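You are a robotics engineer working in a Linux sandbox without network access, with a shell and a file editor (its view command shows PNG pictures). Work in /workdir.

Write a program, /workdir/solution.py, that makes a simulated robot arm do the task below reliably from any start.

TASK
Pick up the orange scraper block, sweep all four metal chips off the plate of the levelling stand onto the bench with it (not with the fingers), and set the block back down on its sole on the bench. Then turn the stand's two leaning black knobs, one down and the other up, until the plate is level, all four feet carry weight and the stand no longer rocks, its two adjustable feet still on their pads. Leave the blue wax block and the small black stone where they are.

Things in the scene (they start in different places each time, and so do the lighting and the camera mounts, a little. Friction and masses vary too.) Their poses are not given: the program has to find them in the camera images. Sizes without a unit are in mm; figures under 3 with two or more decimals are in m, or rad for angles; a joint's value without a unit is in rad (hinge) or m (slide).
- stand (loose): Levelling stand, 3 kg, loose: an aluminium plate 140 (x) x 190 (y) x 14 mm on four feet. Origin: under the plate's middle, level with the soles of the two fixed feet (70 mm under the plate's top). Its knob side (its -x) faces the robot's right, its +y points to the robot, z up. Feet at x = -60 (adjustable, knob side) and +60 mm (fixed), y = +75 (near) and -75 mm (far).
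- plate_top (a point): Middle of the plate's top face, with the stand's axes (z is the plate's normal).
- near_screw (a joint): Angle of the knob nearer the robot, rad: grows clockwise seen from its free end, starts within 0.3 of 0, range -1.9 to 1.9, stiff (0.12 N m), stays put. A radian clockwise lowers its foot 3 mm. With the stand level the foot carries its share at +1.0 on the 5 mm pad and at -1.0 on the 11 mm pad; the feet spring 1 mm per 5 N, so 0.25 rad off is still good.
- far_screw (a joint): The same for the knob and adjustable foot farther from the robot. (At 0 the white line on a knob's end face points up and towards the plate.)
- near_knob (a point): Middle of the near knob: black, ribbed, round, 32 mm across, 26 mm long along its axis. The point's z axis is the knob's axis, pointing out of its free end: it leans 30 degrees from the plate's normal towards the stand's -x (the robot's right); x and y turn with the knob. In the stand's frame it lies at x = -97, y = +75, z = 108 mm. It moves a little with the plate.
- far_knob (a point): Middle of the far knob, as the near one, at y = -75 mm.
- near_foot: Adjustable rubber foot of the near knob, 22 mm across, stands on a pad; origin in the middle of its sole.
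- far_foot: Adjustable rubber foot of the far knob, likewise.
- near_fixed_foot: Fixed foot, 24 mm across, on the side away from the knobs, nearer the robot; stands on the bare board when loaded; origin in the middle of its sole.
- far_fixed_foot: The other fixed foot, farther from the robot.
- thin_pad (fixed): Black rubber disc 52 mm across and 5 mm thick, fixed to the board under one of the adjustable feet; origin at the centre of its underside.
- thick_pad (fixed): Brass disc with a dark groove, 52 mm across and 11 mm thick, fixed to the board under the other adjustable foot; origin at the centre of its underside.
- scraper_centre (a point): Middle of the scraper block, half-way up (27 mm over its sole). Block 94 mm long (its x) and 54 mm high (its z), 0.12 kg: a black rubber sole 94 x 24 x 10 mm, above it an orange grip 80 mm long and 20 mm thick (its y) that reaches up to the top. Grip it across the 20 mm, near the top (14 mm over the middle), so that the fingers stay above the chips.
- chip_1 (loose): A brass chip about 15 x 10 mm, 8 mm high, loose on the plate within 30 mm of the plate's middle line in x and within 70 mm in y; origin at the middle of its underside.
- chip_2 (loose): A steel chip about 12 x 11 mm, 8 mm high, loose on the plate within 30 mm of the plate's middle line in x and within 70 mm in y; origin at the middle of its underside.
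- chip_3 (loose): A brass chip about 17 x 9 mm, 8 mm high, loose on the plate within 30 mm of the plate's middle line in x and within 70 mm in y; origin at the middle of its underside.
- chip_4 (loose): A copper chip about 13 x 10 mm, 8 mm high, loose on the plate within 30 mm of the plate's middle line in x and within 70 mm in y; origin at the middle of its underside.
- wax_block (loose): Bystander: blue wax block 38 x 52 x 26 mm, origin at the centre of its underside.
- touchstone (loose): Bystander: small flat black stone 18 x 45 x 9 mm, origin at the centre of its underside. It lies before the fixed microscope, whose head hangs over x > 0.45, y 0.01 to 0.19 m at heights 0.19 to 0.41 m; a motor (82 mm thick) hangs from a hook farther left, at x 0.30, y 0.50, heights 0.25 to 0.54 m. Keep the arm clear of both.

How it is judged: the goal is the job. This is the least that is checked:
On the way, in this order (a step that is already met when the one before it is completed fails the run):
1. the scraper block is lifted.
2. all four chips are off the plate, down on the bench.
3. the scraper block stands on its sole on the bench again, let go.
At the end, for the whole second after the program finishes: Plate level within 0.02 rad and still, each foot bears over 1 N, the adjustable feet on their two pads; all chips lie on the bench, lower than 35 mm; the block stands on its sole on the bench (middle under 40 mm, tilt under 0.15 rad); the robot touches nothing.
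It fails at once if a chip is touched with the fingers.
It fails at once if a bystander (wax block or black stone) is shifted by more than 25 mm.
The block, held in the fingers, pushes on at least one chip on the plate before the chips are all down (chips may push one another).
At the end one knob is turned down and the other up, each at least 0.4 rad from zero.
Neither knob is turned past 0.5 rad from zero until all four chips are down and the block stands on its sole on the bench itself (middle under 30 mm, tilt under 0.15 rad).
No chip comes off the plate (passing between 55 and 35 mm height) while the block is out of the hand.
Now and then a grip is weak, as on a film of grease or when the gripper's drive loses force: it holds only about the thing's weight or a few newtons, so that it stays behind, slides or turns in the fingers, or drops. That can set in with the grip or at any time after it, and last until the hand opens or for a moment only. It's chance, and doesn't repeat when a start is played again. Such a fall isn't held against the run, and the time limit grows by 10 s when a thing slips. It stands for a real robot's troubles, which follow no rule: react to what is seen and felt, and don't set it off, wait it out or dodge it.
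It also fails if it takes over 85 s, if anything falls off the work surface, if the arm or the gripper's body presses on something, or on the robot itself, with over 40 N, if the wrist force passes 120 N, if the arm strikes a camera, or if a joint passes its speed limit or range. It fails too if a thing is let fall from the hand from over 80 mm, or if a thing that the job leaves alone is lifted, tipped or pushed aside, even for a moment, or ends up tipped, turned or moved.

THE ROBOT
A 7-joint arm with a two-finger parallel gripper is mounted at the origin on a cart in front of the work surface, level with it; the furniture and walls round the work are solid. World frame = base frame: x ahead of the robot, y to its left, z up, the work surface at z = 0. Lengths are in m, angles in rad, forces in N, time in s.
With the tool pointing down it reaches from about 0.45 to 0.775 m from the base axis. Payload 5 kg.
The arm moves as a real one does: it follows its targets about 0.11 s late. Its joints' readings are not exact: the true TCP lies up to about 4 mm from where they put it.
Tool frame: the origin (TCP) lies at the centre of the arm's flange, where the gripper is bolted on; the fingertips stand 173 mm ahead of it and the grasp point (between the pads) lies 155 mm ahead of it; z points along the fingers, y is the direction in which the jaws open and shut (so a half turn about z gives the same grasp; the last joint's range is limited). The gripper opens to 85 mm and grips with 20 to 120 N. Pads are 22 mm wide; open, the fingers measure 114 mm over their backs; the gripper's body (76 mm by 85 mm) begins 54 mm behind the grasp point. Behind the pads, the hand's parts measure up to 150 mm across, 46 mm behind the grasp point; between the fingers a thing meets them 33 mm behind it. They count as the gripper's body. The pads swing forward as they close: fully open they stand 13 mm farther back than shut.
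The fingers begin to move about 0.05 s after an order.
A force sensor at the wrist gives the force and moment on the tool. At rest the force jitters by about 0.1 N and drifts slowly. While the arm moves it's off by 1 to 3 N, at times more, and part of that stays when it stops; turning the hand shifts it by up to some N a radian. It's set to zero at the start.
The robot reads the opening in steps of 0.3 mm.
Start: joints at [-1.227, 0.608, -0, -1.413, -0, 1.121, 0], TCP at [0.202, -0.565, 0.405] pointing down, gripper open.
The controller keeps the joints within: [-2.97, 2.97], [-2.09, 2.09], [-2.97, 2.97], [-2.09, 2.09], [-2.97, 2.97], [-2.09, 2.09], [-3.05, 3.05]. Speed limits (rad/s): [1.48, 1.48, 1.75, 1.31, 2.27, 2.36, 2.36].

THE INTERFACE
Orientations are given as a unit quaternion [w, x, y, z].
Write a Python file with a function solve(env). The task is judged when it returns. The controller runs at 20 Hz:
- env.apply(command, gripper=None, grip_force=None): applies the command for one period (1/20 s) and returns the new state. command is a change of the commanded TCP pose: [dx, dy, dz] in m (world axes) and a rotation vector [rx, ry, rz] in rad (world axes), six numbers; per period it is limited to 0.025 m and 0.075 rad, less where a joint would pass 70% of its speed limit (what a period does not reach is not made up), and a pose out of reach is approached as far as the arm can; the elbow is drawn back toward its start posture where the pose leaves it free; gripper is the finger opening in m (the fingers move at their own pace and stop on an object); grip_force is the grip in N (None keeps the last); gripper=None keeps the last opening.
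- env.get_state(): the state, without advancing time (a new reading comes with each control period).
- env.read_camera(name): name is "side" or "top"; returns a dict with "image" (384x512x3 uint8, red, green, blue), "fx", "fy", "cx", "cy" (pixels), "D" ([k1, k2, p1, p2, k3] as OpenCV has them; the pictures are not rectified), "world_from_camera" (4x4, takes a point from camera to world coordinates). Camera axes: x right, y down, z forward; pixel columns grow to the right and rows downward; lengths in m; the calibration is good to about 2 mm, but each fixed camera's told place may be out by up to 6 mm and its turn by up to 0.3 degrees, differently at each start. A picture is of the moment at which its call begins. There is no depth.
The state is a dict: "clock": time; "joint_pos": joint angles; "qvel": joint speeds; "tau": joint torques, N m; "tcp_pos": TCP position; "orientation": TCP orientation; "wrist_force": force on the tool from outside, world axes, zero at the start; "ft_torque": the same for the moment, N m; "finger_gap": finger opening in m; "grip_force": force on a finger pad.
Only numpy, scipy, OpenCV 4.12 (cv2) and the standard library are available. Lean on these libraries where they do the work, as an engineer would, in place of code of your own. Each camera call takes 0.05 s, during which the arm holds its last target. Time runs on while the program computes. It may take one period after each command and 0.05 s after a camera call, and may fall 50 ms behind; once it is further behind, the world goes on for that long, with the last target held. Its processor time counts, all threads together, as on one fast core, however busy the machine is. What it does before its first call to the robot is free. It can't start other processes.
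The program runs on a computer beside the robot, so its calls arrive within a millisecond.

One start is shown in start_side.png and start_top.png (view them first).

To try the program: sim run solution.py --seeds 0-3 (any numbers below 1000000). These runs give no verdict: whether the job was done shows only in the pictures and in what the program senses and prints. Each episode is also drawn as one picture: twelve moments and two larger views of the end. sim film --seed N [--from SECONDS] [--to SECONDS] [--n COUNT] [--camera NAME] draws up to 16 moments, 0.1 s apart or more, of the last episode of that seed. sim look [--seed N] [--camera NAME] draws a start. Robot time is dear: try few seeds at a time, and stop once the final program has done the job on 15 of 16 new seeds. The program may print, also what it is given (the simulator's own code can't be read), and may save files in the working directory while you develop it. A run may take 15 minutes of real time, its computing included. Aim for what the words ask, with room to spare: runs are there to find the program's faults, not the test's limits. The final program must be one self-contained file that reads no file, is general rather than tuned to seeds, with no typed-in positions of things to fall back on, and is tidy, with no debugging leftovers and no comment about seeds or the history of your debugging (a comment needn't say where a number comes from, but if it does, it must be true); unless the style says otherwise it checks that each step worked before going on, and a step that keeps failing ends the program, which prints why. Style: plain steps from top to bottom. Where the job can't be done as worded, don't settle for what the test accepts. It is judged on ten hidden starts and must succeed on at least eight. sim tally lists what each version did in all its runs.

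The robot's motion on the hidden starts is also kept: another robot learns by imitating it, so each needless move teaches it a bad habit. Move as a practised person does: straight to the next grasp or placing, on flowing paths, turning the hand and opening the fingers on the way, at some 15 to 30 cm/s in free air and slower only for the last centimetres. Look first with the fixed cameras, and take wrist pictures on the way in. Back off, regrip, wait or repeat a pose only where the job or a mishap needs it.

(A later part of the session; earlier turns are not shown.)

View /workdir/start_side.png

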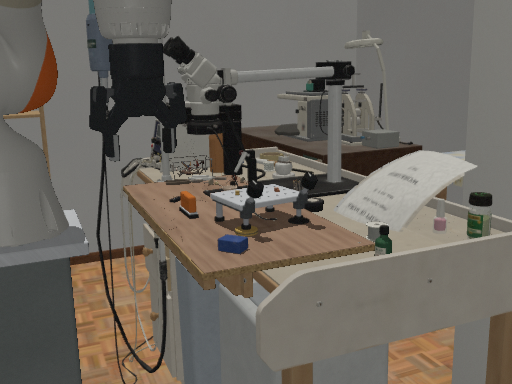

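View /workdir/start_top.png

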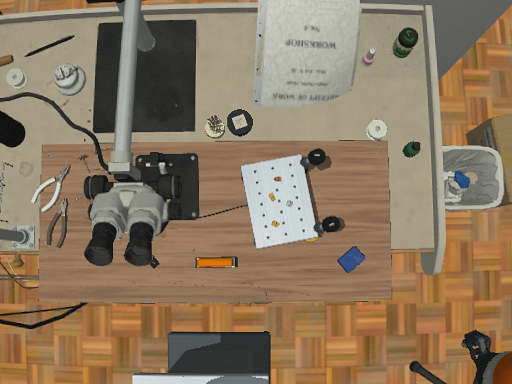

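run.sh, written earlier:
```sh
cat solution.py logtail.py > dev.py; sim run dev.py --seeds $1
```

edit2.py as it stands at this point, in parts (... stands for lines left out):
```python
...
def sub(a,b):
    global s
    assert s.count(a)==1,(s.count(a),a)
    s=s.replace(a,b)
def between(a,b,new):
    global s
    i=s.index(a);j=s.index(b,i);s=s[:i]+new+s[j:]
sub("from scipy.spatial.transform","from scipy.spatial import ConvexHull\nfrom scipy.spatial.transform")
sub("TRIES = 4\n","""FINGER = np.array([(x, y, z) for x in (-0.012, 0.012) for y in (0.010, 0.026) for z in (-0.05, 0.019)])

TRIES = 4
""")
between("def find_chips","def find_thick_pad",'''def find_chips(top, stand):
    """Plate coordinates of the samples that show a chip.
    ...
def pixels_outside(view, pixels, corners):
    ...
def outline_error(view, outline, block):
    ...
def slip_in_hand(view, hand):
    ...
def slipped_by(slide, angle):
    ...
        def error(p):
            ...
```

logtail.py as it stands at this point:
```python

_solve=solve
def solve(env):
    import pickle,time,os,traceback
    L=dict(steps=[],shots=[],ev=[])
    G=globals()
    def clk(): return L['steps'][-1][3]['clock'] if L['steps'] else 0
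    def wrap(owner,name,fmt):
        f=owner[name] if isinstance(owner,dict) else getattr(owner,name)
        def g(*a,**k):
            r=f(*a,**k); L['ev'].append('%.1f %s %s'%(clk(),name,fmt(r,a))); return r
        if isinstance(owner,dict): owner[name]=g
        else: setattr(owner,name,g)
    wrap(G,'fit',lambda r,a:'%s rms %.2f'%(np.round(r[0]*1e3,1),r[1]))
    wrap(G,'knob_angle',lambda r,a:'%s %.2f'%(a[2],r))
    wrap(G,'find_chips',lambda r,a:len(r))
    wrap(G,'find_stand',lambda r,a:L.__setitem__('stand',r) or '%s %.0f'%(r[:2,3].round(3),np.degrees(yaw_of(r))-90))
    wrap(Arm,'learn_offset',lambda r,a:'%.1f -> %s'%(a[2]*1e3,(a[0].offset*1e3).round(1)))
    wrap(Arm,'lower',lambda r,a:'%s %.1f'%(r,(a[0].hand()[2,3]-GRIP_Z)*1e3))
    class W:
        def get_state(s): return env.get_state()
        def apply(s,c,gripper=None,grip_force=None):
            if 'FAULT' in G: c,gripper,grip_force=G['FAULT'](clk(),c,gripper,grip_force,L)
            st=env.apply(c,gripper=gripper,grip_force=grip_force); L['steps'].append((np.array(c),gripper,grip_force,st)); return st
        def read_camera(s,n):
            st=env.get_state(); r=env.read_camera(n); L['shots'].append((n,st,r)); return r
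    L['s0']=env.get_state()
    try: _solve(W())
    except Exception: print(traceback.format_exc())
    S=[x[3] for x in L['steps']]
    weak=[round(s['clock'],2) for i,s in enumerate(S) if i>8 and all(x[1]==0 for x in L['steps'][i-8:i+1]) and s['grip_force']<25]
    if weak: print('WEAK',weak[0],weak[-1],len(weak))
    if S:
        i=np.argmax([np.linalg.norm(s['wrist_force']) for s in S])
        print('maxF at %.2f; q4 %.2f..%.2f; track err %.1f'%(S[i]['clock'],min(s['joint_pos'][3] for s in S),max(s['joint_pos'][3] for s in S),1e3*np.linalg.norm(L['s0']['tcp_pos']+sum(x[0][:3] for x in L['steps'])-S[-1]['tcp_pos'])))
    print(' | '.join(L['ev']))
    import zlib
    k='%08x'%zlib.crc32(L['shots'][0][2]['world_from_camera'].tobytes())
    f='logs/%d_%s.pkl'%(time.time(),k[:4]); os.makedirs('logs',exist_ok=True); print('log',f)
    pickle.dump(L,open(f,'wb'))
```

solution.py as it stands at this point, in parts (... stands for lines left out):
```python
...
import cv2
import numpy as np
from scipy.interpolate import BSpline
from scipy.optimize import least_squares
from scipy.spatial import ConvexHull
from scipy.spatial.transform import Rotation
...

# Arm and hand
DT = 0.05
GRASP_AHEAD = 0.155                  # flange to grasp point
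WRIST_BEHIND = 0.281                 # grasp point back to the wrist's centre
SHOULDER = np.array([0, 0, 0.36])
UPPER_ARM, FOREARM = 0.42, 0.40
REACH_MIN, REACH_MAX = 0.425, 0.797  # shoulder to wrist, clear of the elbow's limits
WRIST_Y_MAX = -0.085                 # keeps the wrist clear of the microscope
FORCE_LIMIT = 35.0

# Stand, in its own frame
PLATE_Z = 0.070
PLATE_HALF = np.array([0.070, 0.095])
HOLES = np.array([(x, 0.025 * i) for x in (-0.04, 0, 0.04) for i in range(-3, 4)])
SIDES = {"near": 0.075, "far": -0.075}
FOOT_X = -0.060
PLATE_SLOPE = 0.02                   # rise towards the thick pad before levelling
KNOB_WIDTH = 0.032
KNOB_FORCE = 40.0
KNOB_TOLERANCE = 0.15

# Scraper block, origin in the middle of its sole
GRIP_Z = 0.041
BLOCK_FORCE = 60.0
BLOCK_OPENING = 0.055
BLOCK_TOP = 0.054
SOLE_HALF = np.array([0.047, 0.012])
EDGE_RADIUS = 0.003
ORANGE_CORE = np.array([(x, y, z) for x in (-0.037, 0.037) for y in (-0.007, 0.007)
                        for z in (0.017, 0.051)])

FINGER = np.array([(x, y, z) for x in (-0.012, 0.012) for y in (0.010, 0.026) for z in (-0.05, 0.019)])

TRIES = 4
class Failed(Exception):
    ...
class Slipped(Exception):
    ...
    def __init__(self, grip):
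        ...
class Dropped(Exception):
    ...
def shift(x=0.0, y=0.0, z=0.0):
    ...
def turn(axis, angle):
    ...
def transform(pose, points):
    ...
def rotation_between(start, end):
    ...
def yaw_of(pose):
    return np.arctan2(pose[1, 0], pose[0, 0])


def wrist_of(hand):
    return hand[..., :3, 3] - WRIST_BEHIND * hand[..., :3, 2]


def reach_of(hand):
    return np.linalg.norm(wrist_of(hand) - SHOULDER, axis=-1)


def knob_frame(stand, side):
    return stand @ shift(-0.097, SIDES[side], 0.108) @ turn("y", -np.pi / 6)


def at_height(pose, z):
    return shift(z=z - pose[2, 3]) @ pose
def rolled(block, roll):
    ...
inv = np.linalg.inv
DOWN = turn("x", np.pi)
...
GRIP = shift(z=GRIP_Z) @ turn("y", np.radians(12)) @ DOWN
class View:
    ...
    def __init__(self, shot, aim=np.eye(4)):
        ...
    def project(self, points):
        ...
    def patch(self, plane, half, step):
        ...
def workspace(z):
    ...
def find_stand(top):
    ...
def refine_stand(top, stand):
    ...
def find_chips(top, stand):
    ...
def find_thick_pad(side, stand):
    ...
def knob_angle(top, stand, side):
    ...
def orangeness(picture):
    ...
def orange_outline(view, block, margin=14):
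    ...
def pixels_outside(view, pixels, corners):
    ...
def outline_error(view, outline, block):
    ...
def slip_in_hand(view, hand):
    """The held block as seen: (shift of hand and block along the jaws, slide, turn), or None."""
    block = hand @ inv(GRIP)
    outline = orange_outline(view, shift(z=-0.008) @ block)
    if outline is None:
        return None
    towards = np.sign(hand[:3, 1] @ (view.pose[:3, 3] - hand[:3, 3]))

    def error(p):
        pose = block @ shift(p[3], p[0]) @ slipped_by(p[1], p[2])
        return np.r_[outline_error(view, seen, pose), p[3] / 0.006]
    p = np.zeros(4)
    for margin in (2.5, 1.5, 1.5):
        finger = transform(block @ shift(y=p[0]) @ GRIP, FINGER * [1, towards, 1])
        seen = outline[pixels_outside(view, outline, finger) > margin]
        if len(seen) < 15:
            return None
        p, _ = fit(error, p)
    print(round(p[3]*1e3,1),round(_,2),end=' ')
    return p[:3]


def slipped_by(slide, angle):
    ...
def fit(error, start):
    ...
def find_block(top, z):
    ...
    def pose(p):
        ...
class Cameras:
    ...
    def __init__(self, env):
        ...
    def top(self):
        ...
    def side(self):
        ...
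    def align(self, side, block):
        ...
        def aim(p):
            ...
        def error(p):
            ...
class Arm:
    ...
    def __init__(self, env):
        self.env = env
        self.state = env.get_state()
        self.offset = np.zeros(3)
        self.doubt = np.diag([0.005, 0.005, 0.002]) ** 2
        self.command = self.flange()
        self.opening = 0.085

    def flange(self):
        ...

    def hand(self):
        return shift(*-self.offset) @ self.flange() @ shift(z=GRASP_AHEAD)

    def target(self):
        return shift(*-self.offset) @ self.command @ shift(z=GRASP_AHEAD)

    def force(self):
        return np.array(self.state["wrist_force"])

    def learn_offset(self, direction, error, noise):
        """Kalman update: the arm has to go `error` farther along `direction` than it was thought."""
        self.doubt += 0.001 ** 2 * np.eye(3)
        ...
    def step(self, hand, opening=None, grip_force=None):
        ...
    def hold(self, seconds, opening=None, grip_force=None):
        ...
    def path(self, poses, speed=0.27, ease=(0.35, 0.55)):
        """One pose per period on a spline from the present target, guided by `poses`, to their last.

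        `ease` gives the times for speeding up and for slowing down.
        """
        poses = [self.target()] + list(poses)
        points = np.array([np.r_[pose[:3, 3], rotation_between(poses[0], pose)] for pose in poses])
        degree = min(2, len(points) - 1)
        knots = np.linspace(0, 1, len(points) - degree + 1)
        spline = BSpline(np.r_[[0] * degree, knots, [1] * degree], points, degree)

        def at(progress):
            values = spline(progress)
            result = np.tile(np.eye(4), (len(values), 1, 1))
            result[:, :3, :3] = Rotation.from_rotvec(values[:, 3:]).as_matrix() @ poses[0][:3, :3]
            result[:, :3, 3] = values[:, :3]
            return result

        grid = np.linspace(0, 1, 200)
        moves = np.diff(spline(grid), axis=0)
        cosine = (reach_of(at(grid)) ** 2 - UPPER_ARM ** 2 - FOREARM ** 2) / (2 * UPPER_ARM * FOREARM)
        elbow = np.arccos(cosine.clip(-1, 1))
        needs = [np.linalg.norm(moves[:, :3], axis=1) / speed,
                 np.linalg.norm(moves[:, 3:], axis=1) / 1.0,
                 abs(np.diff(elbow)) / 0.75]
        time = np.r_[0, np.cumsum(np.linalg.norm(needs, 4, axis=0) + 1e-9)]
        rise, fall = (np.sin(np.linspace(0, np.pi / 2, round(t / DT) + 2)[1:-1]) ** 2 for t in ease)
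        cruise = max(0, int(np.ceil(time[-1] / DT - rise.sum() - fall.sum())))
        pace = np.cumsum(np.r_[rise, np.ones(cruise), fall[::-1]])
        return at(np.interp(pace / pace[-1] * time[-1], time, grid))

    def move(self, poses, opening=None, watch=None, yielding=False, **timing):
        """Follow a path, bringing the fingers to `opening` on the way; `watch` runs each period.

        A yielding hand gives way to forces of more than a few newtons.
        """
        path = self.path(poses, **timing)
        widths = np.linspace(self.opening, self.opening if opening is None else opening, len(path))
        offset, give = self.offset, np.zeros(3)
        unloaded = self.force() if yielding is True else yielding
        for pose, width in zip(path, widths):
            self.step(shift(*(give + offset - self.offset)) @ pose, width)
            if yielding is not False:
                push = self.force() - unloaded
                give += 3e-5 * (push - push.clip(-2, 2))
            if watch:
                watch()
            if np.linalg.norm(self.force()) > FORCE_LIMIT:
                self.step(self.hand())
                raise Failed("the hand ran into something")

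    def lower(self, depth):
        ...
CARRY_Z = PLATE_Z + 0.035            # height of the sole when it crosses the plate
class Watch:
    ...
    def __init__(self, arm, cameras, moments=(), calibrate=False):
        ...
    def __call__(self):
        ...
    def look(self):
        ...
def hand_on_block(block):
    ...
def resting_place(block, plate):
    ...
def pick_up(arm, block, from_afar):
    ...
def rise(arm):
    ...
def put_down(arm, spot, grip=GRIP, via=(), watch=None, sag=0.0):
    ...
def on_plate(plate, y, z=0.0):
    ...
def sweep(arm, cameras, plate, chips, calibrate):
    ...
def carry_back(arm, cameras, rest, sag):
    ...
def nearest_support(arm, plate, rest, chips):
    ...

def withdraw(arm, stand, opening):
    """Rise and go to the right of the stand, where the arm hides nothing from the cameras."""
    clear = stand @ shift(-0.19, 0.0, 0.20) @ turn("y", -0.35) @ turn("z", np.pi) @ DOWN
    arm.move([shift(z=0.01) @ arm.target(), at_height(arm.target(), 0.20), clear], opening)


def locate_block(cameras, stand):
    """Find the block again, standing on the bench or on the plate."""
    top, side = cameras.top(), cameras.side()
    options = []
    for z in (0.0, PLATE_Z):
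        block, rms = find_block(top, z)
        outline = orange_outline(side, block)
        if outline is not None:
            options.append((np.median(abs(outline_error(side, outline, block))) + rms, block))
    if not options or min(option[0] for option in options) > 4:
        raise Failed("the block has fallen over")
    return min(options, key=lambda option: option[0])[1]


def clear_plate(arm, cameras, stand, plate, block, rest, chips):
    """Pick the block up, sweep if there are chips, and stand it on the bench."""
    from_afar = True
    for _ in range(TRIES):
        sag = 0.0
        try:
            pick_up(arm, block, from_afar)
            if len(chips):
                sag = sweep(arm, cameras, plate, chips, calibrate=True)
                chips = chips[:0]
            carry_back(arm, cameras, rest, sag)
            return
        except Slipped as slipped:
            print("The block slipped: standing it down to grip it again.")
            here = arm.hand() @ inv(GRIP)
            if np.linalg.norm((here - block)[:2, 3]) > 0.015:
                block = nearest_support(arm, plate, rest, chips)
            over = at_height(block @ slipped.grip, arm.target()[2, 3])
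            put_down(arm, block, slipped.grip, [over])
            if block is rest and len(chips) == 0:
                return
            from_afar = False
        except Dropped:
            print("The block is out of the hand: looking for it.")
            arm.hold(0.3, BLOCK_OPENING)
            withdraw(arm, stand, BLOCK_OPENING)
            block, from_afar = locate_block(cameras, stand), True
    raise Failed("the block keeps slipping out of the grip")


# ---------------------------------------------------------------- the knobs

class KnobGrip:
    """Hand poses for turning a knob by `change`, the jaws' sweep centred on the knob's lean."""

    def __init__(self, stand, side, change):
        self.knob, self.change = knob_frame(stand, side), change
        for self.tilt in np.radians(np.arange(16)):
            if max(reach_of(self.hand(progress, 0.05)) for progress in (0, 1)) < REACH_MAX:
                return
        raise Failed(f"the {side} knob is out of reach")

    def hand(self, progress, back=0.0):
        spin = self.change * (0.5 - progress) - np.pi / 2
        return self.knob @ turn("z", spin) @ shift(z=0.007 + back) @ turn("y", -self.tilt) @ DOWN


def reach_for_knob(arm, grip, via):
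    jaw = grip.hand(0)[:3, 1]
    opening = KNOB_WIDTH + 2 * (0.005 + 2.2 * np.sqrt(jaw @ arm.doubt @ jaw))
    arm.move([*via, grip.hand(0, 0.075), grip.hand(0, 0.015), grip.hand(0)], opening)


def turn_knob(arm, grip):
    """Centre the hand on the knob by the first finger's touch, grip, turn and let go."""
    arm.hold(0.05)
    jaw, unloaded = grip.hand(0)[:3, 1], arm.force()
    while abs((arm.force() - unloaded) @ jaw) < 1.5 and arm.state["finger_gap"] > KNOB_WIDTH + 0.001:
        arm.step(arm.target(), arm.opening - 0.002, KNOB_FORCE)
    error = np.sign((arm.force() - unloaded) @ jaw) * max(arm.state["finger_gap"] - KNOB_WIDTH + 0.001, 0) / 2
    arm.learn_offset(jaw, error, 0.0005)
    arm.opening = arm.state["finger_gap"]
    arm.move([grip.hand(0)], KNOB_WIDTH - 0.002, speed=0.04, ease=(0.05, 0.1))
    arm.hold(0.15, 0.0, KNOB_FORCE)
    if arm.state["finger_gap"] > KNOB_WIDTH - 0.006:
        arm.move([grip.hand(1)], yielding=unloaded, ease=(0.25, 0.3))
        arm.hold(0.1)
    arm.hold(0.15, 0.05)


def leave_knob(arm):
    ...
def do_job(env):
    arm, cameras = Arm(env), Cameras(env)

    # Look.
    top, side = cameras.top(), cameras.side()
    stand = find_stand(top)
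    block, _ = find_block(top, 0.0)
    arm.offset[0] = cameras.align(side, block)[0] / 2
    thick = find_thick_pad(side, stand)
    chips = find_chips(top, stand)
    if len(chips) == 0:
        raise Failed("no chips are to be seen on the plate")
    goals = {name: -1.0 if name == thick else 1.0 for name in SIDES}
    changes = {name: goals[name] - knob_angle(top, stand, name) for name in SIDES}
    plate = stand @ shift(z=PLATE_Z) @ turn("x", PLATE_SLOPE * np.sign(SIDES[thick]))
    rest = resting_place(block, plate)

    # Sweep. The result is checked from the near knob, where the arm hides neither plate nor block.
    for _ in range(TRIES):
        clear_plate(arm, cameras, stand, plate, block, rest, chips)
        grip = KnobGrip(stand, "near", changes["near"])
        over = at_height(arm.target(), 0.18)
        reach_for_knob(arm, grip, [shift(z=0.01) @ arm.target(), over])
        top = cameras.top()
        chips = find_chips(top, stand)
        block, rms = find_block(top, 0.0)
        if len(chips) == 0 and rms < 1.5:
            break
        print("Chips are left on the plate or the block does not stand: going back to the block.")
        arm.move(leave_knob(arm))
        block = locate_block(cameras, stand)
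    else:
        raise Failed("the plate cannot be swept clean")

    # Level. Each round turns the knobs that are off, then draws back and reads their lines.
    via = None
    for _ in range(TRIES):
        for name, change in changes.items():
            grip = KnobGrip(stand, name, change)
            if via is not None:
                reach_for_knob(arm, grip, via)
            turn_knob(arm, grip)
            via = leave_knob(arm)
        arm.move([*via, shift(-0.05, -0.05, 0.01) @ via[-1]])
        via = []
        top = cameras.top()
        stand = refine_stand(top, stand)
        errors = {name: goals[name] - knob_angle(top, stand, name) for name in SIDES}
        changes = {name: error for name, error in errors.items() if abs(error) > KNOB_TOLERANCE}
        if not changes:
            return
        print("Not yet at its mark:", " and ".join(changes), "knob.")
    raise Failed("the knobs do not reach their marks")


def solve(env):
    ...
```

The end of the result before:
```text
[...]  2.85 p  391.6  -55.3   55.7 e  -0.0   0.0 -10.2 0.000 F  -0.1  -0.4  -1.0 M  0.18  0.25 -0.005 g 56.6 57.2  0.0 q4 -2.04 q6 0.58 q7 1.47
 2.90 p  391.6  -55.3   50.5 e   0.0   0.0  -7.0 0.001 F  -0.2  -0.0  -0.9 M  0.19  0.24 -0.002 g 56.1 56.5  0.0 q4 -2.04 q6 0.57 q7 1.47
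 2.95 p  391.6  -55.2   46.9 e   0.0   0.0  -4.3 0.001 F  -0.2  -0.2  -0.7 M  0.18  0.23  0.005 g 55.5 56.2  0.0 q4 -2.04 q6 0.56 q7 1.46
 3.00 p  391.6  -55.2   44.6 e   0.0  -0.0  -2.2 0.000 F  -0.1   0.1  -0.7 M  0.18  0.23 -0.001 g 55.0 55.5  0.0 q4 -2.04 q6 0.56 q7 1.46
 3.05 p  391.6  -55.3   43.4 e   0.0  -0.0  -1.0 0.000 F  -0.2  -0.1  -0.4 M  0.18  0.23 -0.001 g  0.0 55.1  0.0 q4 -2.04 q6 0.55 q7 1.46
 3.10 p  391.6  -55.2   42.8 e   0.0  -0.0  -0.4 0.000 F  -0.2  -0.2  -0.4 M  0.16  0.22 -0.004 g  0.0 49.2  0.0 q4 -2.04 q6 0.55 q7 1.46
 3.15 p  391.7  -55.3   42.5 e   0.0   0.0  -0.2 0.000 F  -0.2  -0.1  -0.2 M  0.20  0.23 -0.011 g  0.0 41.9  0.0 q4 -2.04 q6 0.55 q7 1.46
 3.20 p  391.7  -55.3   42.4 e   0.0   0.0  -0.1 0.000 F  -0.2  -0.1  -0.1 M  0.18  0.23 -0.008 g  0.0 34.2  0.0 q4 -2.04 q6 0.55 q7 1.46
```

```bash
cd /workdir; cat > edit3.py <<'E'
exec(open('edit2.py').read().split('sub("from scipy')[0])
sub("    print(round(p[3]*1e3,1),round(_,2),end=' ')\n","")
between("    def move(self","# ---------------------------------------------------------------- the knobs",'''    def move(self, poses, opening=None, watch=None, unloaded=None, **timing):
        """Follow a path, bringing the fingers to `opening` on the way.

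        `watch` runs each period and stops the move by returning True, which is then returned.
        Given the `unloaded` wrist force, the hand yields to anything over 2 N beyond it.
        """
        path = self.path(poses, **timing)
        widths = np.linspace(self.opening, self.opening if opening is None else opening, len(path))
        blended, give = self.offset, np.zeros(3)
        for pose, width in zip(path, widths):
            blended = blended + 0.15 * (self.offset - blended)
            self.step(shift(*(give + blended - self.offset)) @ pose, width)
            if unloaded is not None:
                push = self.force() - unloaded
                give += 3e-5 * (push - push.clip(-2, 2))
            if watch and watch():
                self.stop()
                return True
            if np.linalg.norm(self.force()) > FORCE_LIMIT:
                self.stop()
                raise Failed("the hand ran into something")
        return False

    def stop(self):
        """Call off the part of the commanded motion that the arm has not made yet."""
        for _ in range(3):
            target, hand = self.target(), self.hand()
            back = hand[:3, 3] - target[:3, 3]
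            self.step(shift(*back * min(1, 0.008 / (np.linalg.norm(back) + 1e-9))) @ target)
            if np.linalg.norm(back) < 0.008:
                return

    def land(self, poses, depth, pace, watch):
        """Follow a path, then creep on down by at most `depth`; True if the load touched down."""
        def early():
            watch()
            return self.force()[2] > 6 and self.target()[2, 3] < self.hand()[2, 3] - 0.001
        if self.move(poses, watch=early):
            return True
        start, free = self.target(), self.force()[2]
        for z in np.arange(pace * DT, depth, pace * DT):
            self.step(shift(z=-z) @ start)
            if self.force()[2] > max(free, -1.0) + 2.5:
                self.step(at_height(start, self.hand()[2, 3] + 0.0002))
                return True
        return False


# ---------------------------------------------------------------- the block

class Watch:
    """Feels the grip each period and takes a side picture as each of `moments` comes true.

    A moment is a test on the block's expected pose. With `calibrate`, the first picture also
    corrects the arm's offset, since the jaws have centred the block on the hand.
    """

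    def __init__(self, arm, cameras, moments=(), calibrate=False):
        self.arm, self.cameras = arm, cameras
        self.moments = list(moments)
        self.calibrate = calibrate

    def __call__(self):
        if self.arm.state["finger_gap"] < 0.012:
            raise Dropped
        if self.moments and self.moments[0](self.arm.hand() @ inv(GRIP)):
            self.moments.pop(0)
            self.look()

    def look(self):
        hand, weak = self.arm.hand(), self.arm.state["grip_force"] < BLOCK_FORCE / 2
        seen = slip_in_hand(self.cameras.side(), hand)
        if seen is None:
            raise Dropped
        sideways, slide, angle = seen
        if weak or abs(slide) > 0.008 or abs(angle) > 0.09:
            raise Slipped(inv(slipped_by(slide, angle)) @ GRIP)
        if self.calibrate:
            self.arm.learn_offset(hand[:3, 1], sideways, 0.001)
            self.calibrate = False


def risen_by(arm, height):
    z = (arm.hand() @ inv(GRIP))[2, 3] + height
    return lambda block: block[2, 3] > z


def hand_on_block(block):
    """Close to the base the hand also has to roll outwards; the block lines up as the jaws shut."""
    for roll in np.radians(np.arange(16)):
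        hand = rolled(block, roll) @ GRIP
        if REACH_MIN < reach_of(hand) < REACH_MAX:
            return hand
    raise Failed("the block is out of reach")


def resting_place(block, plate):
    """The spot near the block's first place that the hand reaches upright, farthest from the chips."""
    steps = np.arange(-0.04, 0.041, 0.005)
    turned = shift(*block[:3, 3]) @ turn("z", np.radians(-70))
    spots = [shift(dx, dy) @ turned for dx in steps for dy in steps]
    spots = [spot for spot in spots
             if reach_of(spot @ GRIP) > REACH_MIN and wrist_of(spot @ GRIP)[1] < WRIST_Y_MAX]
    if not spots:
        raise Failed("there is no place to put the block down")
    return max(spots, key=lambda spot: np.linalg.norm(spot[:2, 3] - plate[:2, 3]))


def on_plate(plate, y, z=0.0, x=0.0):
    """Pose of the block lying across the plate."""
    return plate @ shift(x, y, z) @ turn("z", np.pi)


def pick_up(arm, block):
    hand, start = hand_on_block(block), arm.target()
    if np.linalg.norm((hand - start)[:2, 3]) > 0.03:
        over = at_height(hand, max(hand[2, 3] + 0.09, 0.15))
        midway = shift(*(start[:3, 3] + over[:3, 3]) / 2)
        midway[:3, :3] = Rotation.from_rotvec(0.6 * rotation_between(start, over)).as_matrix() @ start[:3, :3]
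        midway[0, 3] += max(0, REACH_MIN + 0.07 - reach_of(midway))
        arm.move([midway, over, shift(z=0.01) @ hand, hand], BLOCK_OPENING)
    else:
        arm.move([hand], speed=0.15, ease=(0.15, 0.3))
    arm.hold(0.4, 0.0, BLOCK_FORCE)
    if not 0.015 < arm.state["finger_gap"] < 0.026:
        raise Dropped


def sweep(arm, cameras, plate, chips):
    """Carry the block behind the chips, feel for the plate and push them over its near edge.

    Returns how much lower than expected the sole hangs in the hand.
    """
    start = max(chips[:, 1].min() - 0.010, -0.087) - SOLE_HALF[1]
    end = PLATE_HALF[1] + 0.006 - SOLE_HALF[1]
    lane = np.clip((chips[:, 0].min() + chips[:, 0].max()) / 2, 0.0, 0.025)

    def hand(y, z):
        return on_plate(plate, y, z, lane) @ GRIP

    moments = [risen_by(arm, 0.015), lambda block: (inv(plate) @ block)[1, 3] < start + 0.06]
    watch = Watch(arm, cameras, moments, calibrate=True)
    up, over = at_height(arm.target(), CARRY_Z + 0.005), at_height(hand(start, 0), CARRY_Z)
    midway = shift(*(up - over)[:3, 3] / 2) @ over
    route = [shift(z=0.01) @ arm.target(), up, midway, over, hand(start, 0.015), hand(start, 0.005)]
    if not arm.land(route, 0.011, 0.010, watch):
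        raise Slipped(GRIP)
    touch = (inv(plate) @ arm.target() @ inv(GRIP))[2, 3]
    height = touch + 0.002
    arm.move([hand(start, height), hand(start + 0.01, height), hand(end, height)],
             watch=watch, unloaded=arm.resting_force, speed=0.15, ease=(0.5, 1.2))
    return touch


def carry_back(arm, cameras, rest, sag):
    """Take the block to its resting place; if it lands on a chip there, stand it beside that."""
    watch = Watch(arm, cameras, [risen_by(arm, 0.010)])
    hand = shift(z=sag) @ rest @ GRIP
    route = [shift(z=0.005) @ arm.target(), at_height(arm.target(), CARRY_Z), at_height(hand, CARRY_Z - 0.01),
             shift(z=0.015) @ hand, shift(z=0.0025) @ hand]
    arm.land(route, 0.007, 0.006, watch)
    if arm.hand()[2, 3] > hand[2, 3] + 0.005:
        hand = hand @ inv(GRIP) @ shift(x=-0.02) @ GRIP
        arm.land([shift(z=0.01) @ arm.target(), shift(z=0.025) @ hand, shift(z=0.0025) @ hand], 0.007, 0.006, watch)
    arm.hold(0.2, BLOCK_OPENING)


def nearest_support(arm, plate, last, rest, chips):
    """Where to stand a slipping block: where it came from, on the bench, or on clear plate."""
    block = arm.hand() @ inv(GRIP)
    if np.linalg.norm((block - last)[:2, 3]) < 0.015:
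        return last
    x, y = (inv(plate) @ block)[:2, 3]
    if abs(x) > PLATE_HALF[0] or y > PLATE_HALF[1] + 0.02:
        return rest
    if len(chips):
        y = chips[:, 1].min() - 0.017
    return on_plate(plate, np.clip(y, -0.090, 0.080))


def stand_down(arm, cameras, spot, grip):
    """Stand a block that sits crooked or loose in the hand on a spot, and let go."""
    arm.stop()
    hand = hand_on_block(spot) @ inv(GRIP) @ grip
    over = at_height(hand, max(arm.target()[2, 3], hand[2, 3] + 0.005))
    arm.land([over, shift(z=0.005) @ hand], 0.010, 0.008, Watch(arm, cameras))
    arm.hold(0.25, BLOCK_OPENING)


def stands_at(side, block):
    """Whether the side camera sees the block at this pose."""
    outline = orange_outline(side, block)
    return outline is not None and np.percentile(abs(outline_error(side, outline, block)), 60) < 1.5


def locate_block(cameras):
    """Find the block again, standing on the bench or on the plate."""
    top, side = cameras.top(), cameras.side()
    options = []
    for z in (0.0, PLATE_Z):
        block, rms = find_block(top, z)
        outline = orange_outline(side, block)
        if outline is not None and rms < 1.0:
            options.append((np.median(abs(outline_error(side, outline, block))), block))
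    if not options or min(option[0] for option in options) > 4:
        raise Failed("the block has fallen over")
    return min(options, key=lambda option: option[0])[1]


def recover_block(arm, cameras, stand, last):
    """Pose of a block that has left the hand; the arm only clears the view if it has to."""
    arm.stop()
    arm.hold(0.3, BLOCK_OPENING)
    if stands_at(cameras.side(), last):
        return last
    aside = stand @ shift(-0.19, 0.0, 0.20) @ turn("y", -0.35) @ turn("z", np.pi) @ DOWN
    arm.move([shift(z=0.01) @ arm.target(), at_height(arm.target(), 0.20), aside])
    return locate_block(cameras)


def clear_plate(arm, cameras, stand, plate, block, rest, chips):
    """Pick the block up, sweep if there are chips, and stand it on the bench."""
    for _ in range(TRIES + 1):
        try:
            try:
                pick_up(arm, block)
                sag = sweep(arm, cameras, plate, chips) if len(chips) else 0.0
                chips = chips[:0]
                carry_back(arm, cameras, rest, sag)
                return
            except Slipped as slipped:
                print("The block is slipping: standing it down to grip it again.")
                block = nearest_support(arm, plate, block, rest, chips)
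                stand_down(arm, cameras, block, slipped.grip)
                if block is rest and len(chips) == 0:
                    return
        except Dropped:
            print("The block is out of the hand: looking for it.")
            block = recover_block(arm, cameras, stand, block)
    raise Failed("the block keeps slipping out of the grip")


''')
sub('''        start, free = self.target(), self.force()[2]
''','''        start, self.resting_force = self.target(), self.force()
''')
sub("max(free, -1.0) + 2.5","max(self.resting_force[2], -1.0) + 2.5")
sub('''        self.opening = 0.085
''','''        self.opening = 0.085
        self.resting_force = self.force()
''')
sub("BLOCK_TOP = 0.054\n","BLOCK_TOP = 0.054\nCARRY_Z = PLATE_Z + GRIP_Z + 0.032   # height of the hand when the block crosses the plate\n")
sub("yielding=unloaded","unloaded=unloaded")
sub("locate_block(cameras, stand)","locate_block(cameras)")
sub("len(chips) == 0 and rms < 1.5","len(chips) == 0 and rms < 1.0")
open('solution.py','w').write(s)
E
python3 edit3.py; sed -i "s/wrap(Arm,'lower'/wrap(Arm,'land'/; s/wrap(G,'fit',.*/wrap(G,'slip_in_hand',lambda r,a:None if r is None else np.round(r*1e3,1)); wrap(G,'find_block',lambda r,a:'%s %.0f rms %.2f'%(r[0][:3,3].round(3),np.degrees(yaw_of(r[0])),r[1]))/" logtail.py; sh run.sh 9-10
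```

```text
seed 9: ran (17.5 s)
  peaks (forces smoothed over 0.04 s; joint_speed as a share of its limit): {'wrist_N': 27.68, 'joint_speed': 0.54}
  printed:
    Stopped: the far knob is out of reach
    maxF at 3.30; q4 -2.07..-1.03; track err 0.1
    0.0 find_stand [ 0.583 -0.208] 6 | 0.0 find_block [ 0.396 -0.054  0.   ] -92 rms 0.30 | 0.0 find_chips 748 | 0.0 knob_angle near -0.28 | 0.0 knob_angle far -0.27 | 3.8 slip_in_hand [-1.7 -1.6 17.4] | 3.8 learn_offset -1.7 -> [-3.9 -0.  -0. ] | 5.2 slip_in_hand [ 0.2 -1.9 -1.8] | 6.3 land True 70.2 | 8.7 slip_in_hand [ 0.3 -2.2  3. ] | 10.9 land True 0.3 | 13.9 find_chips 0 | 13.9 find_block [ 0.397 -0.034  0.   ] -70 rms 0.26 | 14.6 learn_offset 4.4 -> [-4.1 -4.8 -0.6]
    log logs/1799222882_9edb.pkl
seed 10: ran (22.65 s)
  peaks (forces smoothed over 0.04 s; joint_speed as a share of its limit): {'wrist_N': 32.4, 'joint_speed': 0.57}
  printed:
    Done: the plate is swept and both knobs are at their marks.
    maxF at 11.00; q4 -2.05..-0.52; track err 1.9
    0.0 find_stand [ 0.579 -0.212] -8 | 0.0 find_block [ 0.416 -0.065  0.   ] -69 rms 0.26 | 0.0 find_chips 752 | 0.0 knob_angle near -0.06 | 0.0 knob_angle far 0.03 | 3.8 slip_in_hand [-2.2 -0.8  8.2] | 3.8 learn_offset -2.2 -> [ 1.3  0.8 -0. ] | 5.2 slip_in_hand [-1.9 -2.3 13.9] | 6.3 land True 70.0 | 8.8 slip_in_hand [ -1.7  -2.3 -12.9] | 11.0 land True -0.0 | 13.6 find_chips 0 | 13.6 find_block [ 0.395 -0.035  0.   ] -70 rms 0.27 | 14.2 learn_offset 3.3 -> [ 2.5 -4.2 -1.1] | 18.5 learn_offset 0.4 -> [ 2.8 -4.5 -1. ] | 21.3 knob_angle near -0.98 | 21.3 knob_angle far 0.92
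    log logs/1799222884_29a8.pkl
seed 9 drawn, picture: /workdir/pics/film_18_9.png
seed 10 drawn, picture: /workdir/pics/film_18_10.png
2 run
```

```bash
cd /workdir; cat > edit4.py <<'E'
exec(open('edit2.py').read().split('sub("from scipy')[0])
between("class KnobGrip","def reach_for_knob",'''class KnobGrip:
    """Hand poses for turning a knob by `change`.

    The jaws close along the knob's lean, the direction that the side camera cannot check. At the
    arm's full stretch the hand swivels and tilts about the jaws' axis, which draws the wrist in.
    """

    def __init__(self, arm, stand, side, change):
        self.knob = knob_frame(stand, side)
        self.change = change + np.sign(change) * KNOB_PLAY
        for self.tilt in np.radians(np.arange(0, 17, 2)):
            self.middle = -np.pi / 2 - min(8 * self.tilt, 0.6)
            if max(arm.reach(self.hand(progress, 0.05)) for progress in (0, 1)) < REACH_MAX:
                return
        raise Failed(f"the {side} knob is out of reach")

    def hand(self, progress, back=0.0):
        spin = self.middle + self.change * (0.5 - progress)
        return self.knob @ turn("z", spin) @ shift(z=0.007 + back) @ turn("y", -self.tilt) @ DOWN


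''')
s=s.replace("KnobGrip(stand,","KnobGrip(arm, stand,")
sub("KNOB_TOLERANCE","KNOB_TOLERANCE") if 0 else None
sub("KNOB_TOLERANCE = 0.15\n","KNOB_PLAY = 0.03                     # turn of the hand that the pads' give takes up\nKNOB_TOLERANCE = 0.15\n")
sub("0.425, 0.797","0.422, 0.802")
sub('''    def force(self):''','''    def reach(self, hand):
        """Distance from the shoulder to the wrist for one hand pose or a stack of them."""
        return np.linalg.norm(wrist_of(hand) + self.offset - SHOULDER, axis=-1)

    def force(self):''')
between("def reach_of","def knob_frame","")
sub("(reach_of(at(grid))","(self.reach(at(grid))")
sub("def hand_on_block(block)","def hand_on_block(arm, block)")
sub("REACH_MIN < reach_of(hand)","REACH_MIN < arm.reach(hand)")
sub("def resting_place(block","def resting_place(arm, block")
sub("reach_of(spot @ GRIP) > REACH_MIN and","arm.reach(spot @ GRIP) > REACH_MIN + 0.005 and")
sub("resting_place(block","resting_place(arm, block")
sub("hand_on_block(block)","hand_on_block(arm, block)")
sub("hand_on_block(spot)","hand_on_block(arm, spot)")
sub("reach_of(midway)","arm.reach(midway)")
sub("hand = shift(z=sag) @ rest @ GRIP","hand = shift(z=max(sag - 0.001, 0)) @ hand_on_block(arm, rest)")
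sub("shift(z=0.015) @ hand, shift(z=0.0025) @ hand]\n    arm.land(route, 0.007, 0.006, watch)","shift(z=0.015) @ hand, shift(z=0.002) @ hand]\n    arm.land(route, 0.005, 0.004, watch)")
sub("shift(z=0.0025) @ hand], 0.007, 0.006, watch)","shift(z=0.002) @ hand], 0.005, 0.004, watch)")
sub("PLATE_SLOPE = 0.02  ","PLATE_SLOPE = 0.015 ")
sub("plate = stand @ shift(z=PLATE_Z) @","plate = stand @ shift(z=PLATE_Z + PLATE_RAISED) @")
sub("KNOB_WIDTH = 0.032","PLATE_RAISED = 0.001                 # of its middle, by the foot on the thick pad\nKNOB_WIDTH = 0.032")
open('solution.py','w').write(s)
E
python3 edit4.py
cat > kin.py <<'E'
# offline check of reach and clearances over extreme layouts, with a perfect kinematic arm
from solution import *
import solution as S, itertools
class Env:
    def __init__(s): s.p=np.array([.2022,-.5649,.4047]);s.r=Rotation.from_quat([0,.81763,-.57574,0],scalar_first=True);s.g=.085;s.obj=.019;s.H=[]
    def get_state(s): return dict(tcp_pos=s.p.copy(),orientation=s.r.as_quat(scalar_first=True),wrist_force=np.zeros(3),finger_gap=max(s.g,s.obj),grip_force=60)
    def apply(s,c,gripper=None,grip_force=None):
        s.p=s.p+c[:3];s.r=Rotation.from_rotvec(c[3:])*s.r;s.g=gripper
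        T=shift(*s.p);T[:3,:3]=s.r.as_matrix();s.H.append((T@shift(z=.155),max(s.g,s.obj),s.phase,np.linalg.norm(c[:3]),np.linalg.norm(c[3:])));return s.get_state()
S.Watch.look=lambda s:None
def land(s,poses,d,p,w): s.move(poses);return True
Arm.land=land
def box(x,y,z,n=5): return np.array(list(itertools.product(np.linspace(*x,n),np.linspace(*y,n),np.linspace(*z,n))))
BL=box((-.047,.047),(-.012,.012),(0,.054),7)
def sd_box(P,c,h): q=abs(P-c)-h;return np.linalg.norm(np.maximum(q,0),axis=1)+np.minimum(q.max(1),0)
def sd_knob(P,stand,n):
    L=transform(inv(knob_frame(stand,n)),P);q=np.c_[np.hypot(L[:,0],L[:,1])-.016,abs(L[:,2]+.01)-.023];return np.linalg.norm(np.maximum(q,0),axis=1)+np.minimum(q.max(1),0)
rng=np.random.default_rng(0);res=[]
for i in range(60):
    ch=rng.choice
    stand=shift(ch([.53,.56,.59]),ch([-.165,-.22]))@turn('z',np.radians(90+ch([-13,0,13])))
    block=shift(ch([.38,.425]),ch([-.037,-.067]))@turn('z',np.radians(-90+ch([-28,0,28])))
    if sd_box(transform(inv(stand)@block,BL)*[1,1,0],0,[.07,.095,1]).min()<.015: continue
    e=Env();e.phase='pick';arm=Arm(e);plate=stand@shift(z=.071);rest=resting_place(arm,block,plate)
    pick_up(arm,block);e.phase='sweep';sweep(arm,None,plate,np.array([[-.03,-.068],[.03,.06]]));e.phase='back';carry_back(arm,None,rest,0)
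    sg=ch([-1,1]);e.phase='knob';e.obj=.031
    g=KnobGrip(arm,stand,'near',sg*ch([.7,1.3]));reach_for_knob(arm,g,[shift(z=0.01) @ arm.target(),at_height(arm.target(),.18)])
    e.phase='turn';turn_knob(arm,g);e.phase='knob';via=leave_knob(arm);g=KnobGrip(arm,stand,'far',-sg*ch([.7,1.3]));reach_for_knob(arm,g,via);e.phase='turn';turn_knob(arm,g)
    e.phase='knob';via=leave_knob(arm);arm.move([*via, shift(-0.05, -0.05, 0.01) @ via[-1]])
    R=[arm.reach(h[0]) for h in e.H];ck=cb=cp=1;wy=-1
    for T,gap,ph,a,b in e.H:
        F=np.vstack([box((-.011,.011),(gap/2,gap/2+.014),(-.03,.018),4)*[1,s,1] for s in(1,-1)]+[box((-.02,.02),(-.075,.075),(-.1,-.046)),box((-.038,.038),(-.042,.042),(-.15,-.054))])
        P=transform(T,F)
        if ph!='turn': ck=min(ck,*[sd_knob(P,stand,n).min() for n in SIDES])
        cp=min(cp,sd_box(transform(inv(stand),P),[0,0,.035],[.07,.095,.035]).min())
        if ph in('sweep','back') and gap<.02:
            B=transform(inv(stand)@T@inv(GRIP),BL)
            if B[:,2].min()<.069: cb=min(cb,sd_box(B,[0,0,.035],[.07,.095,.035]).min())
        wy=max(wy,wrist_of(T)[1])
    res.append([min(R),max(R),ck,cb,cp,wy,np.degrees(g.tilt),max(h[3] for h in e.H),max(h[4] for h in e.H),len(R)*.05,sd_box(transform(inv(stand)@rest,BL)*[1,1,0],0,[.07,.095,1]).min()])
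np.set_printoptions(suppress=True,precision=3,linewidth=150);res=np.array(res);print('rmin rmax knob block-plate hand-plate wy tilt dp dr T restclear');print(res.min(0));print(res.max(0))
E
python3 kin.py
```

```text
Traceback (most recent call last):
  File "/workdir/kin.py", line 28, in <module>
    e.phase='turn';turn_knob(arm,g);e.phase='knob';via=leave_knob(arm);g=KnobGrip(arm,stand,'far',-sg*ch([.7,1.3]));reach_for_knob(arm,g,via);e.phase='turn';turn_knob(arm,g)
                                                                         ~~~~~~~~^^^^^^^^^^^^^^^^^^^^^^^^^^^^^^^^^^
  File "/workdir/solution.py", line 702, in __init__
    raise Failed(f"the {side} knob is out of reach")
solution.Failed: the far knob is out of reach
```

```bash
cd /workdir; sed -i 's/np.arange(0, 17, 2)/np.arange(0, 25, 2)/' solution.py; python3 kin.py; wc solution.py; grep -n "^def \|^class " solution.py | wc -l
```

```text
rmin rmax knob block-plate hand-plate wy tilt dp dr T restclear
[ 0.42   0.705  0.007  0.018 -0.002 -0.092  0.     0.013  0.047 18.45   0.022]
[ 0.429  0.804  0.009  0.112  0.027 -0.086 18.     0.015  0.049 21.95   0.113]
  798  4059 33393 solution.py
49
```

```bash
cd /workdir; sed -i 's/BLOCK_OPENING = 0.055/BLOCK_OPENING = 0.050/' solution.py; sed -i 's/^    res.append/    if cp<.012: print(stand[:2,3],round(np.degrees(yaw_of(stand))),block[:2,3],round(np.degrees(yaw_of(block))),round(cp,3))\n    res.append/' kin.py; python3 kin.py; sed -i "s/wrap(Arm,'land'/wrap(G,'sweep',lambda r,a:'sag %.1f slope %.3f'%(r*1e3,a[2][2,1])); wrap(Arm,'land'/" logtail.py; sh run.sh 1-8
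```

```text
[ 0.56 -0.22] 77 [ 0.425 -0.067] -118 0.012
[ 0.53  -0.165] 90 [ 0.38  -0.037] -118 -0.002
[ 0.56  -0.165] 77 [ 0.425 -0.067] -90 0.012
[ 0.56  -0.165] 103 [ 0.425 -0.067] -118 0.011
[ 0.53  -0.165] 77 [ 0.38  -0.067] -118 0.001
[ 0.53  -0.165] 103 [ 0.38  -0.067] -118 0.001
[ 0.53  -0.165] 77 [ 0.425 -0.037] -118 0.003
rmin rmax knob block-plate hand-plate wy tilt dp dr T restclear
[ 0.42   0.705  0.007  0.018 -0.002 -0.092  0.     0.013  0.047 18.45   0.022]
[ 0.429  0.804  0.009  0.112  0.027 -0.086 18.     0.015  0.049 21.95   0.113]
seed 1: ran (22.7 s)
  peaks (forces smoothed over 0.04 s; joint_speed as a share of its limit): {'wrist_N': 16.42, 'joint_speed': 0.55}
  printed:
    Done: the plate is swept and both knobs are at their marks.
    maxF at 10.50; q4 -2.05..-0.48; track err 2.0
    0.0 find_stand [ 0.553 -0.166] 10 | 0.0 find_block [ 0.424 -0.042  0.   ] -83 rms 0.30 | 0.0 find_chips 767 | 0.0 knob_angle near 0.01 | 0.0 knob_angle far -0.12 | 3.8 slip_in_hand [-0.7 -0.3 17.7] | 3.8 learn_offset -0.7 -> [ 6.2  0.1 -0. ] | 4.8 slip_in_hand [ 0.6 -0.1 27.8] | 6.2 land True 71.5 | 8.3 sweep sag -0.2 slope -0.015 | 8.7 slip_in_hand [ 1.9 -0.9 17.7] | 10.5 land True 0.0 | 13.8 find_chips 0 | 13.8 find_block [ 0.391 -0.036  0.   ] -70 rms 0.31 | 14.3 learn_offset 7.0 -> [ 7.7 -8.3 -1.1] | 18.6 learn_offset 0.2 -> [ 7.5 -8.4 -1.2] | 21.4 knob_angle near 1.02 | 21.4 knob_angle far -0.94
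    log logs/1799222995_ac49.pkl
seed 2: ran (22.85 s)
  peaks (forces smoothed over 0.04 s; joint_speed as a share of its limit): {'wrist_N': 15.04, 'joint_speed': 0.57}
  printed:
    Done: the plate is swept and both knobs are at their marks.
    maxF at 10.55; q4 -2.07..-0.75; track err 1.9
    0.0 find_stand [ 0.55  -0.208] -9 | 0.0 find_block [ 0.394 -0.063  0.   ] -80 rms 0.31 | 0.0 find_chips 824 | 0.0 knob_angle near -0.23 | 0.0 knob_angle far -0.06 | 3.7 slip_in_hand [-0.8  0.1 31. ] | 3.7 learn_offset -0.8 -> [-1.1  0.1 -0. ] | 5.0 slip_in_hand [-0.4 -0.3  5.9] | 6.2 land True 73.0 | 8.3 sweep sag 1.3 slope -0.015 | 8.6 slip_in_hand [-0.5  0.  52.3] | 10.6 land True 0.1 | 13.6 find_chips 0 | 13.6 find_block [ 0.4   -0.033  0.   ] -70 rms 0.25 | 14.3 learn_offset 3.3 -> [-0.3 -3.4 -0.4] | 18.7 learn_offset -0.6 -> [ 0.1 -3.2 -0.1] | 21.5 knob_angle near 0.98 | 21.5 knob_angle far -0.97
    log logs/1799222999_9c35.pkl
seed 3: ran (22.9 s)
  peaks (forces smoothed over 0.04 s; joint_speed as a share of its limit): {'wrist_N': 13.94, 'joint_speed': 0.55}
  printed:
    Done: the plate is swept and both knobs are at their marks.
    maxF at 10.50; q4 -2.04..-0.52; track err 2.0
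    0.0 find_stand [ 0.538 -0.218] 2 | 0.0 find_block [ 0.417 -0.062  0.   ] -81 rms 0.25 | 0.0 find_chips 704 | 0.0 knob_angle near 0.00 | 0.0 knob_angle far -0.05 | 3.8 slip_in_hand [ -3.8  -0.7 -14.2] | 3.8 learn_offset -3.8 -> [ 4.7  0.6 -0. ] | 4.8 slip_in_hand [-1.4 -0.6 -7.6] | 6.2 land True 72.0 | 8.3 sweep sag 0.3 slope -0.015 | 8.6 slip_in_hand [ 0.2  0.3 24.4] | 10.5 land True -0.0 | 13.7 find_chips 0 | 13.7 find_block [ 0.396 -0.032  0.   ] -70 rms 0.24 | 14.6 learn_offset -0.9 -> [4.5 1.6 0.1] | 18.7 learn_offset -1.4 -> [5.5 2.5 0.6] | 21.6 knob_angle near 1.04 | 21.6 knob_angle far -1.00
    log logs/1799222994_cc81.pkl
seed 4: ran (22.45 s)
  peaks (forces smoothed over 0.04 s; joint_speed as a share of its limit): {'wrist_N': 16.37, 'joint_speed': 0.54}
  printed:
    Done: the plate is swept and both knobs are at their marks.
    maxF at 10.75; q4 -2.04..-0.66; track err 1.9
    0.0 find_stand [ 0.573 -0.196] -10 | 0.0 find_block [ 0.39  -0.046  0.   ] -65 rms 0.30 | 0.0 find_chips 710 | 0.0 knob_angle near 0.01 | 0.0 knob_angle far -0.06 | 3.8 slip_in_hand [-4.4  0.1 30.3] | 3.8 learn_offset -4.4 -> [ 6.2  1.8 -0. ] | 5.2 slip_in_hand [-0.8 -2.3  8.8] | 6.5 land True 70.1 | 8.6 sweep sag 0.8 slope 0.015 | 8.9 slip_in_hand [-1.1 -1.5 -0.5] | 10.8 land True 0.2 | 13.2 find_chips 0 | 13.2 find_block [ 0.394 -0.032  0.   ] -70 rms 0.30 | 13.8 learn_offset 2.1 -> [ 7.1 -1.5 -1. ] | 18.1 learn_offset 3.0 -> [ 9.3 -4.2 -0.6] | 21.1 knob_angle near -0.98 | 21.1 knob_angle far 1.00
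    log logs/1799222996_d9ce.pkl
seed 5: ran (22.85 s)
  peaks (forces smoothed over 0.04 s; joint_speed as a share of its limit): {'wrist_N': 19.01, 'joint_speed': 0.55}
  printed:
    Done: the plate is swept and both knobs are at their marks.
    maxF at 3.45; q4 -2.06..-0.66; track err 1.9
    0.0 find_stand [ 0.568 -0.181] -5 | 0.0 find_block [ 0.385 -0.04   0.   ] -90 rms 0.33 | 0.0 find_chips 667 | 0.0 knob_angle near -0.17 | 0.0 knob_angle far -0.10 | 3.8 slip_in_hand [-4.9 -0.9 10.1] | 3.8 learn_offset -4.9 -> [ 3.8  0.  -0.1] | 5.2 slip_in_hand [ 0.3 -1.3 -7. ] | 6.3 land True 73.6 | 8.5 sweep sag 1.8 slope -0.015 | 8.8 slip_in_hand [ 0.8 -1.1  0.5] | 10.7 land True 0.8 | 13.8 find_chips 0 | 13.8 find_block [ 0.4   -0.034  0.   ] -70 rms 0.27 | 14.4 learn_offset 3.3 -> [ 4.  -3.9 -0.5] | 18.7 learn_offset -2.8 -> [ 6.  -2.4  0.5] | 21.5 knob_angle near 1.00 | 21.5 knob_angle far -0.95
    log logs/1799223019_2069.pkl
seed 6: ran (22.85 s)
  peaks (forces smoothed over 0.04 s; joint_speed as a share of its limit): {'wrist_N': 21.31, 'joint_speed': 0.56}
  printed:
    Done: the plate is swept and both knobs are at their marks.
    maxF at 10.95; q4 -2.06..-0.54; track err 2.0
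    0.0 find_stand [ 0.559 -0.208] -3 | 0.0 find_block [ 0.404 -0.048  0.   ] -94 rms 0.29 | 0.0 find_chips 652 | 0.0 knob_angle near 0.19 | 0.0 knob_angle far -0.24 | 3.8 slip_in_hand [-2.2 -0.2 19.1] | 3.8 learn_offset -2.2 -> [ 4.  -0.2 -0. ] | 5.2 slip_in_hand [-1.8  0.1 16.3] | 6.6 land True 71.1 | 8.8 sweep sag -0.7 slope -0.015 | 9.1 slip_in_hand [-0.5  0.  13. ] | 10.9 land True 0.3 | 14.0 find_chips 0 | 14.0 find_block [ 0.394 -0.033  0.   ] -70 rms 0.22 | 14.8 learn_offset -0.6 -> [4.  0.5 0.1] | 18.9 learn_offset 0.4 -> [ 3.8  0.2 -0. ] | 21.5 knob_angle near 0.96 | 21.5 knob_angle far -1.01
    log logs/1799223018_a96f.pkl
seed 7: ran (22.1 s)
  peaks (forces smoothed over 0.04 s; joint_speed as a share of its limit): {'wrist_N': 17.95, 'joint_speed': 0.54}
  printed:
    Done: the plate is swept and both knobs are at their marks.
    maxF at 3.25; q4 -2.05..-0.74; track err 1.9
    0.0 find_stand [ 0.567 -0.176] -6 | 0.0 find_block [ 0.409 -0.051  0.   ] -118 rms 0.23 | 0.0 find_chips 765 | 0.0 knob_angle near -0.12 | 0.0 knob_angle far -0.14 | 3.8 slip_in_hand [-4.1 -0.6 20. ] | 3.8 learn_offset -4.1 -> [ 1.  -1.8 -0.1] | 5.0 slip_in_hand [-1.6 -1.9 -9.4] | 6.3 land True 70.0 | 8.4 sweep sag 0.8 slope 0.015 | 8.7 slip_in_hand [-1.5 -0.7 22.4] | 10.4 land True 0.5 | 12.9 find_chips 0 | 12.9 find_block [ 0.397 -0.03   0.   ] -69 rms 0.29 | 13.8 learn_offset 1.8 -> [ 0.1 -3.5 -0.3] | 17.8 learn_offset 0.4 -> [ 0.3 -3.7 -0.4] | 20.8 knob_angle near -1.05 | 20.8 knob_angle far 1.01
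    log logs/1799223021_013c.pkl
seed 8: ran (22.5 s)
  peaks (forces smoothed over 0.04 s; joint_speed as a share of its limit): {'wrist_N': 17.15, 'joint_speed': 0.54}
  printed:
    Done: the plate is swept and both knobs are at their marks.
    maxF at 3.45; q4 -2.06..-0.55; track err 2.0
    0.0 find_stand [ 0.551 -0.174] 7 | 0.0 find_block [ 0.404 -0.047  0.   ] -111 rms 0.28 | 0.0 find_chips 707 | 0.0 knob_angle near -0.12 | 0.0 knob_angle far -0.15 | 3.8 slip_in_hand [-1.2 -1.7 15.3] | 3.8 learn_offset -1.2 -> [ 3.4 -0.4 -0. ] | 5.1 slip_in_hand [-1.2 -1.9 -0.8] | 6.3 land True 69.9 | 8.4 sweep sag 0.7 slope 0.015 | 8.8 slip_in_hand [ 0.2 -1.8 11.6] | 10.4 land True 0.5 | 13.2 find_chips 0 | 13.2 find_block [ 0.392 -0.031  0.   ] -70 rms 0.26 | 14.1 learn_offset 0.7 -> [ 3.2 -1.1 -0.1] | 18.1 learn_offset 0.4 -> [ 3.4 -1.2 -0.3] | 21.1 knob_angle near -1.03 | 21.1 knob_angle far 0.96
    log logs/1799223027_19d9.pkl
seed 1 drawn, picture: /workdir/pics/film_26_1.png
seed 2 drawn, picture: /workdir/pics/film_26_2.png
seed 3 drawn, picture: /workdir/pics/film_26_3.png
seed 4 drawn, picture: /workdir/pics/film_26_4.png
seed 5 drawn, picture: /workdir/pics/film_26_5.png
seed 6 drawn, picture: /workdir/pics/film_26_6.png
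seed 7 drawn, picture: /workdir/pics/film_26_7.png
seed 8 drawn, picture: /workdir/pics/film_26_8.png
8 run
```

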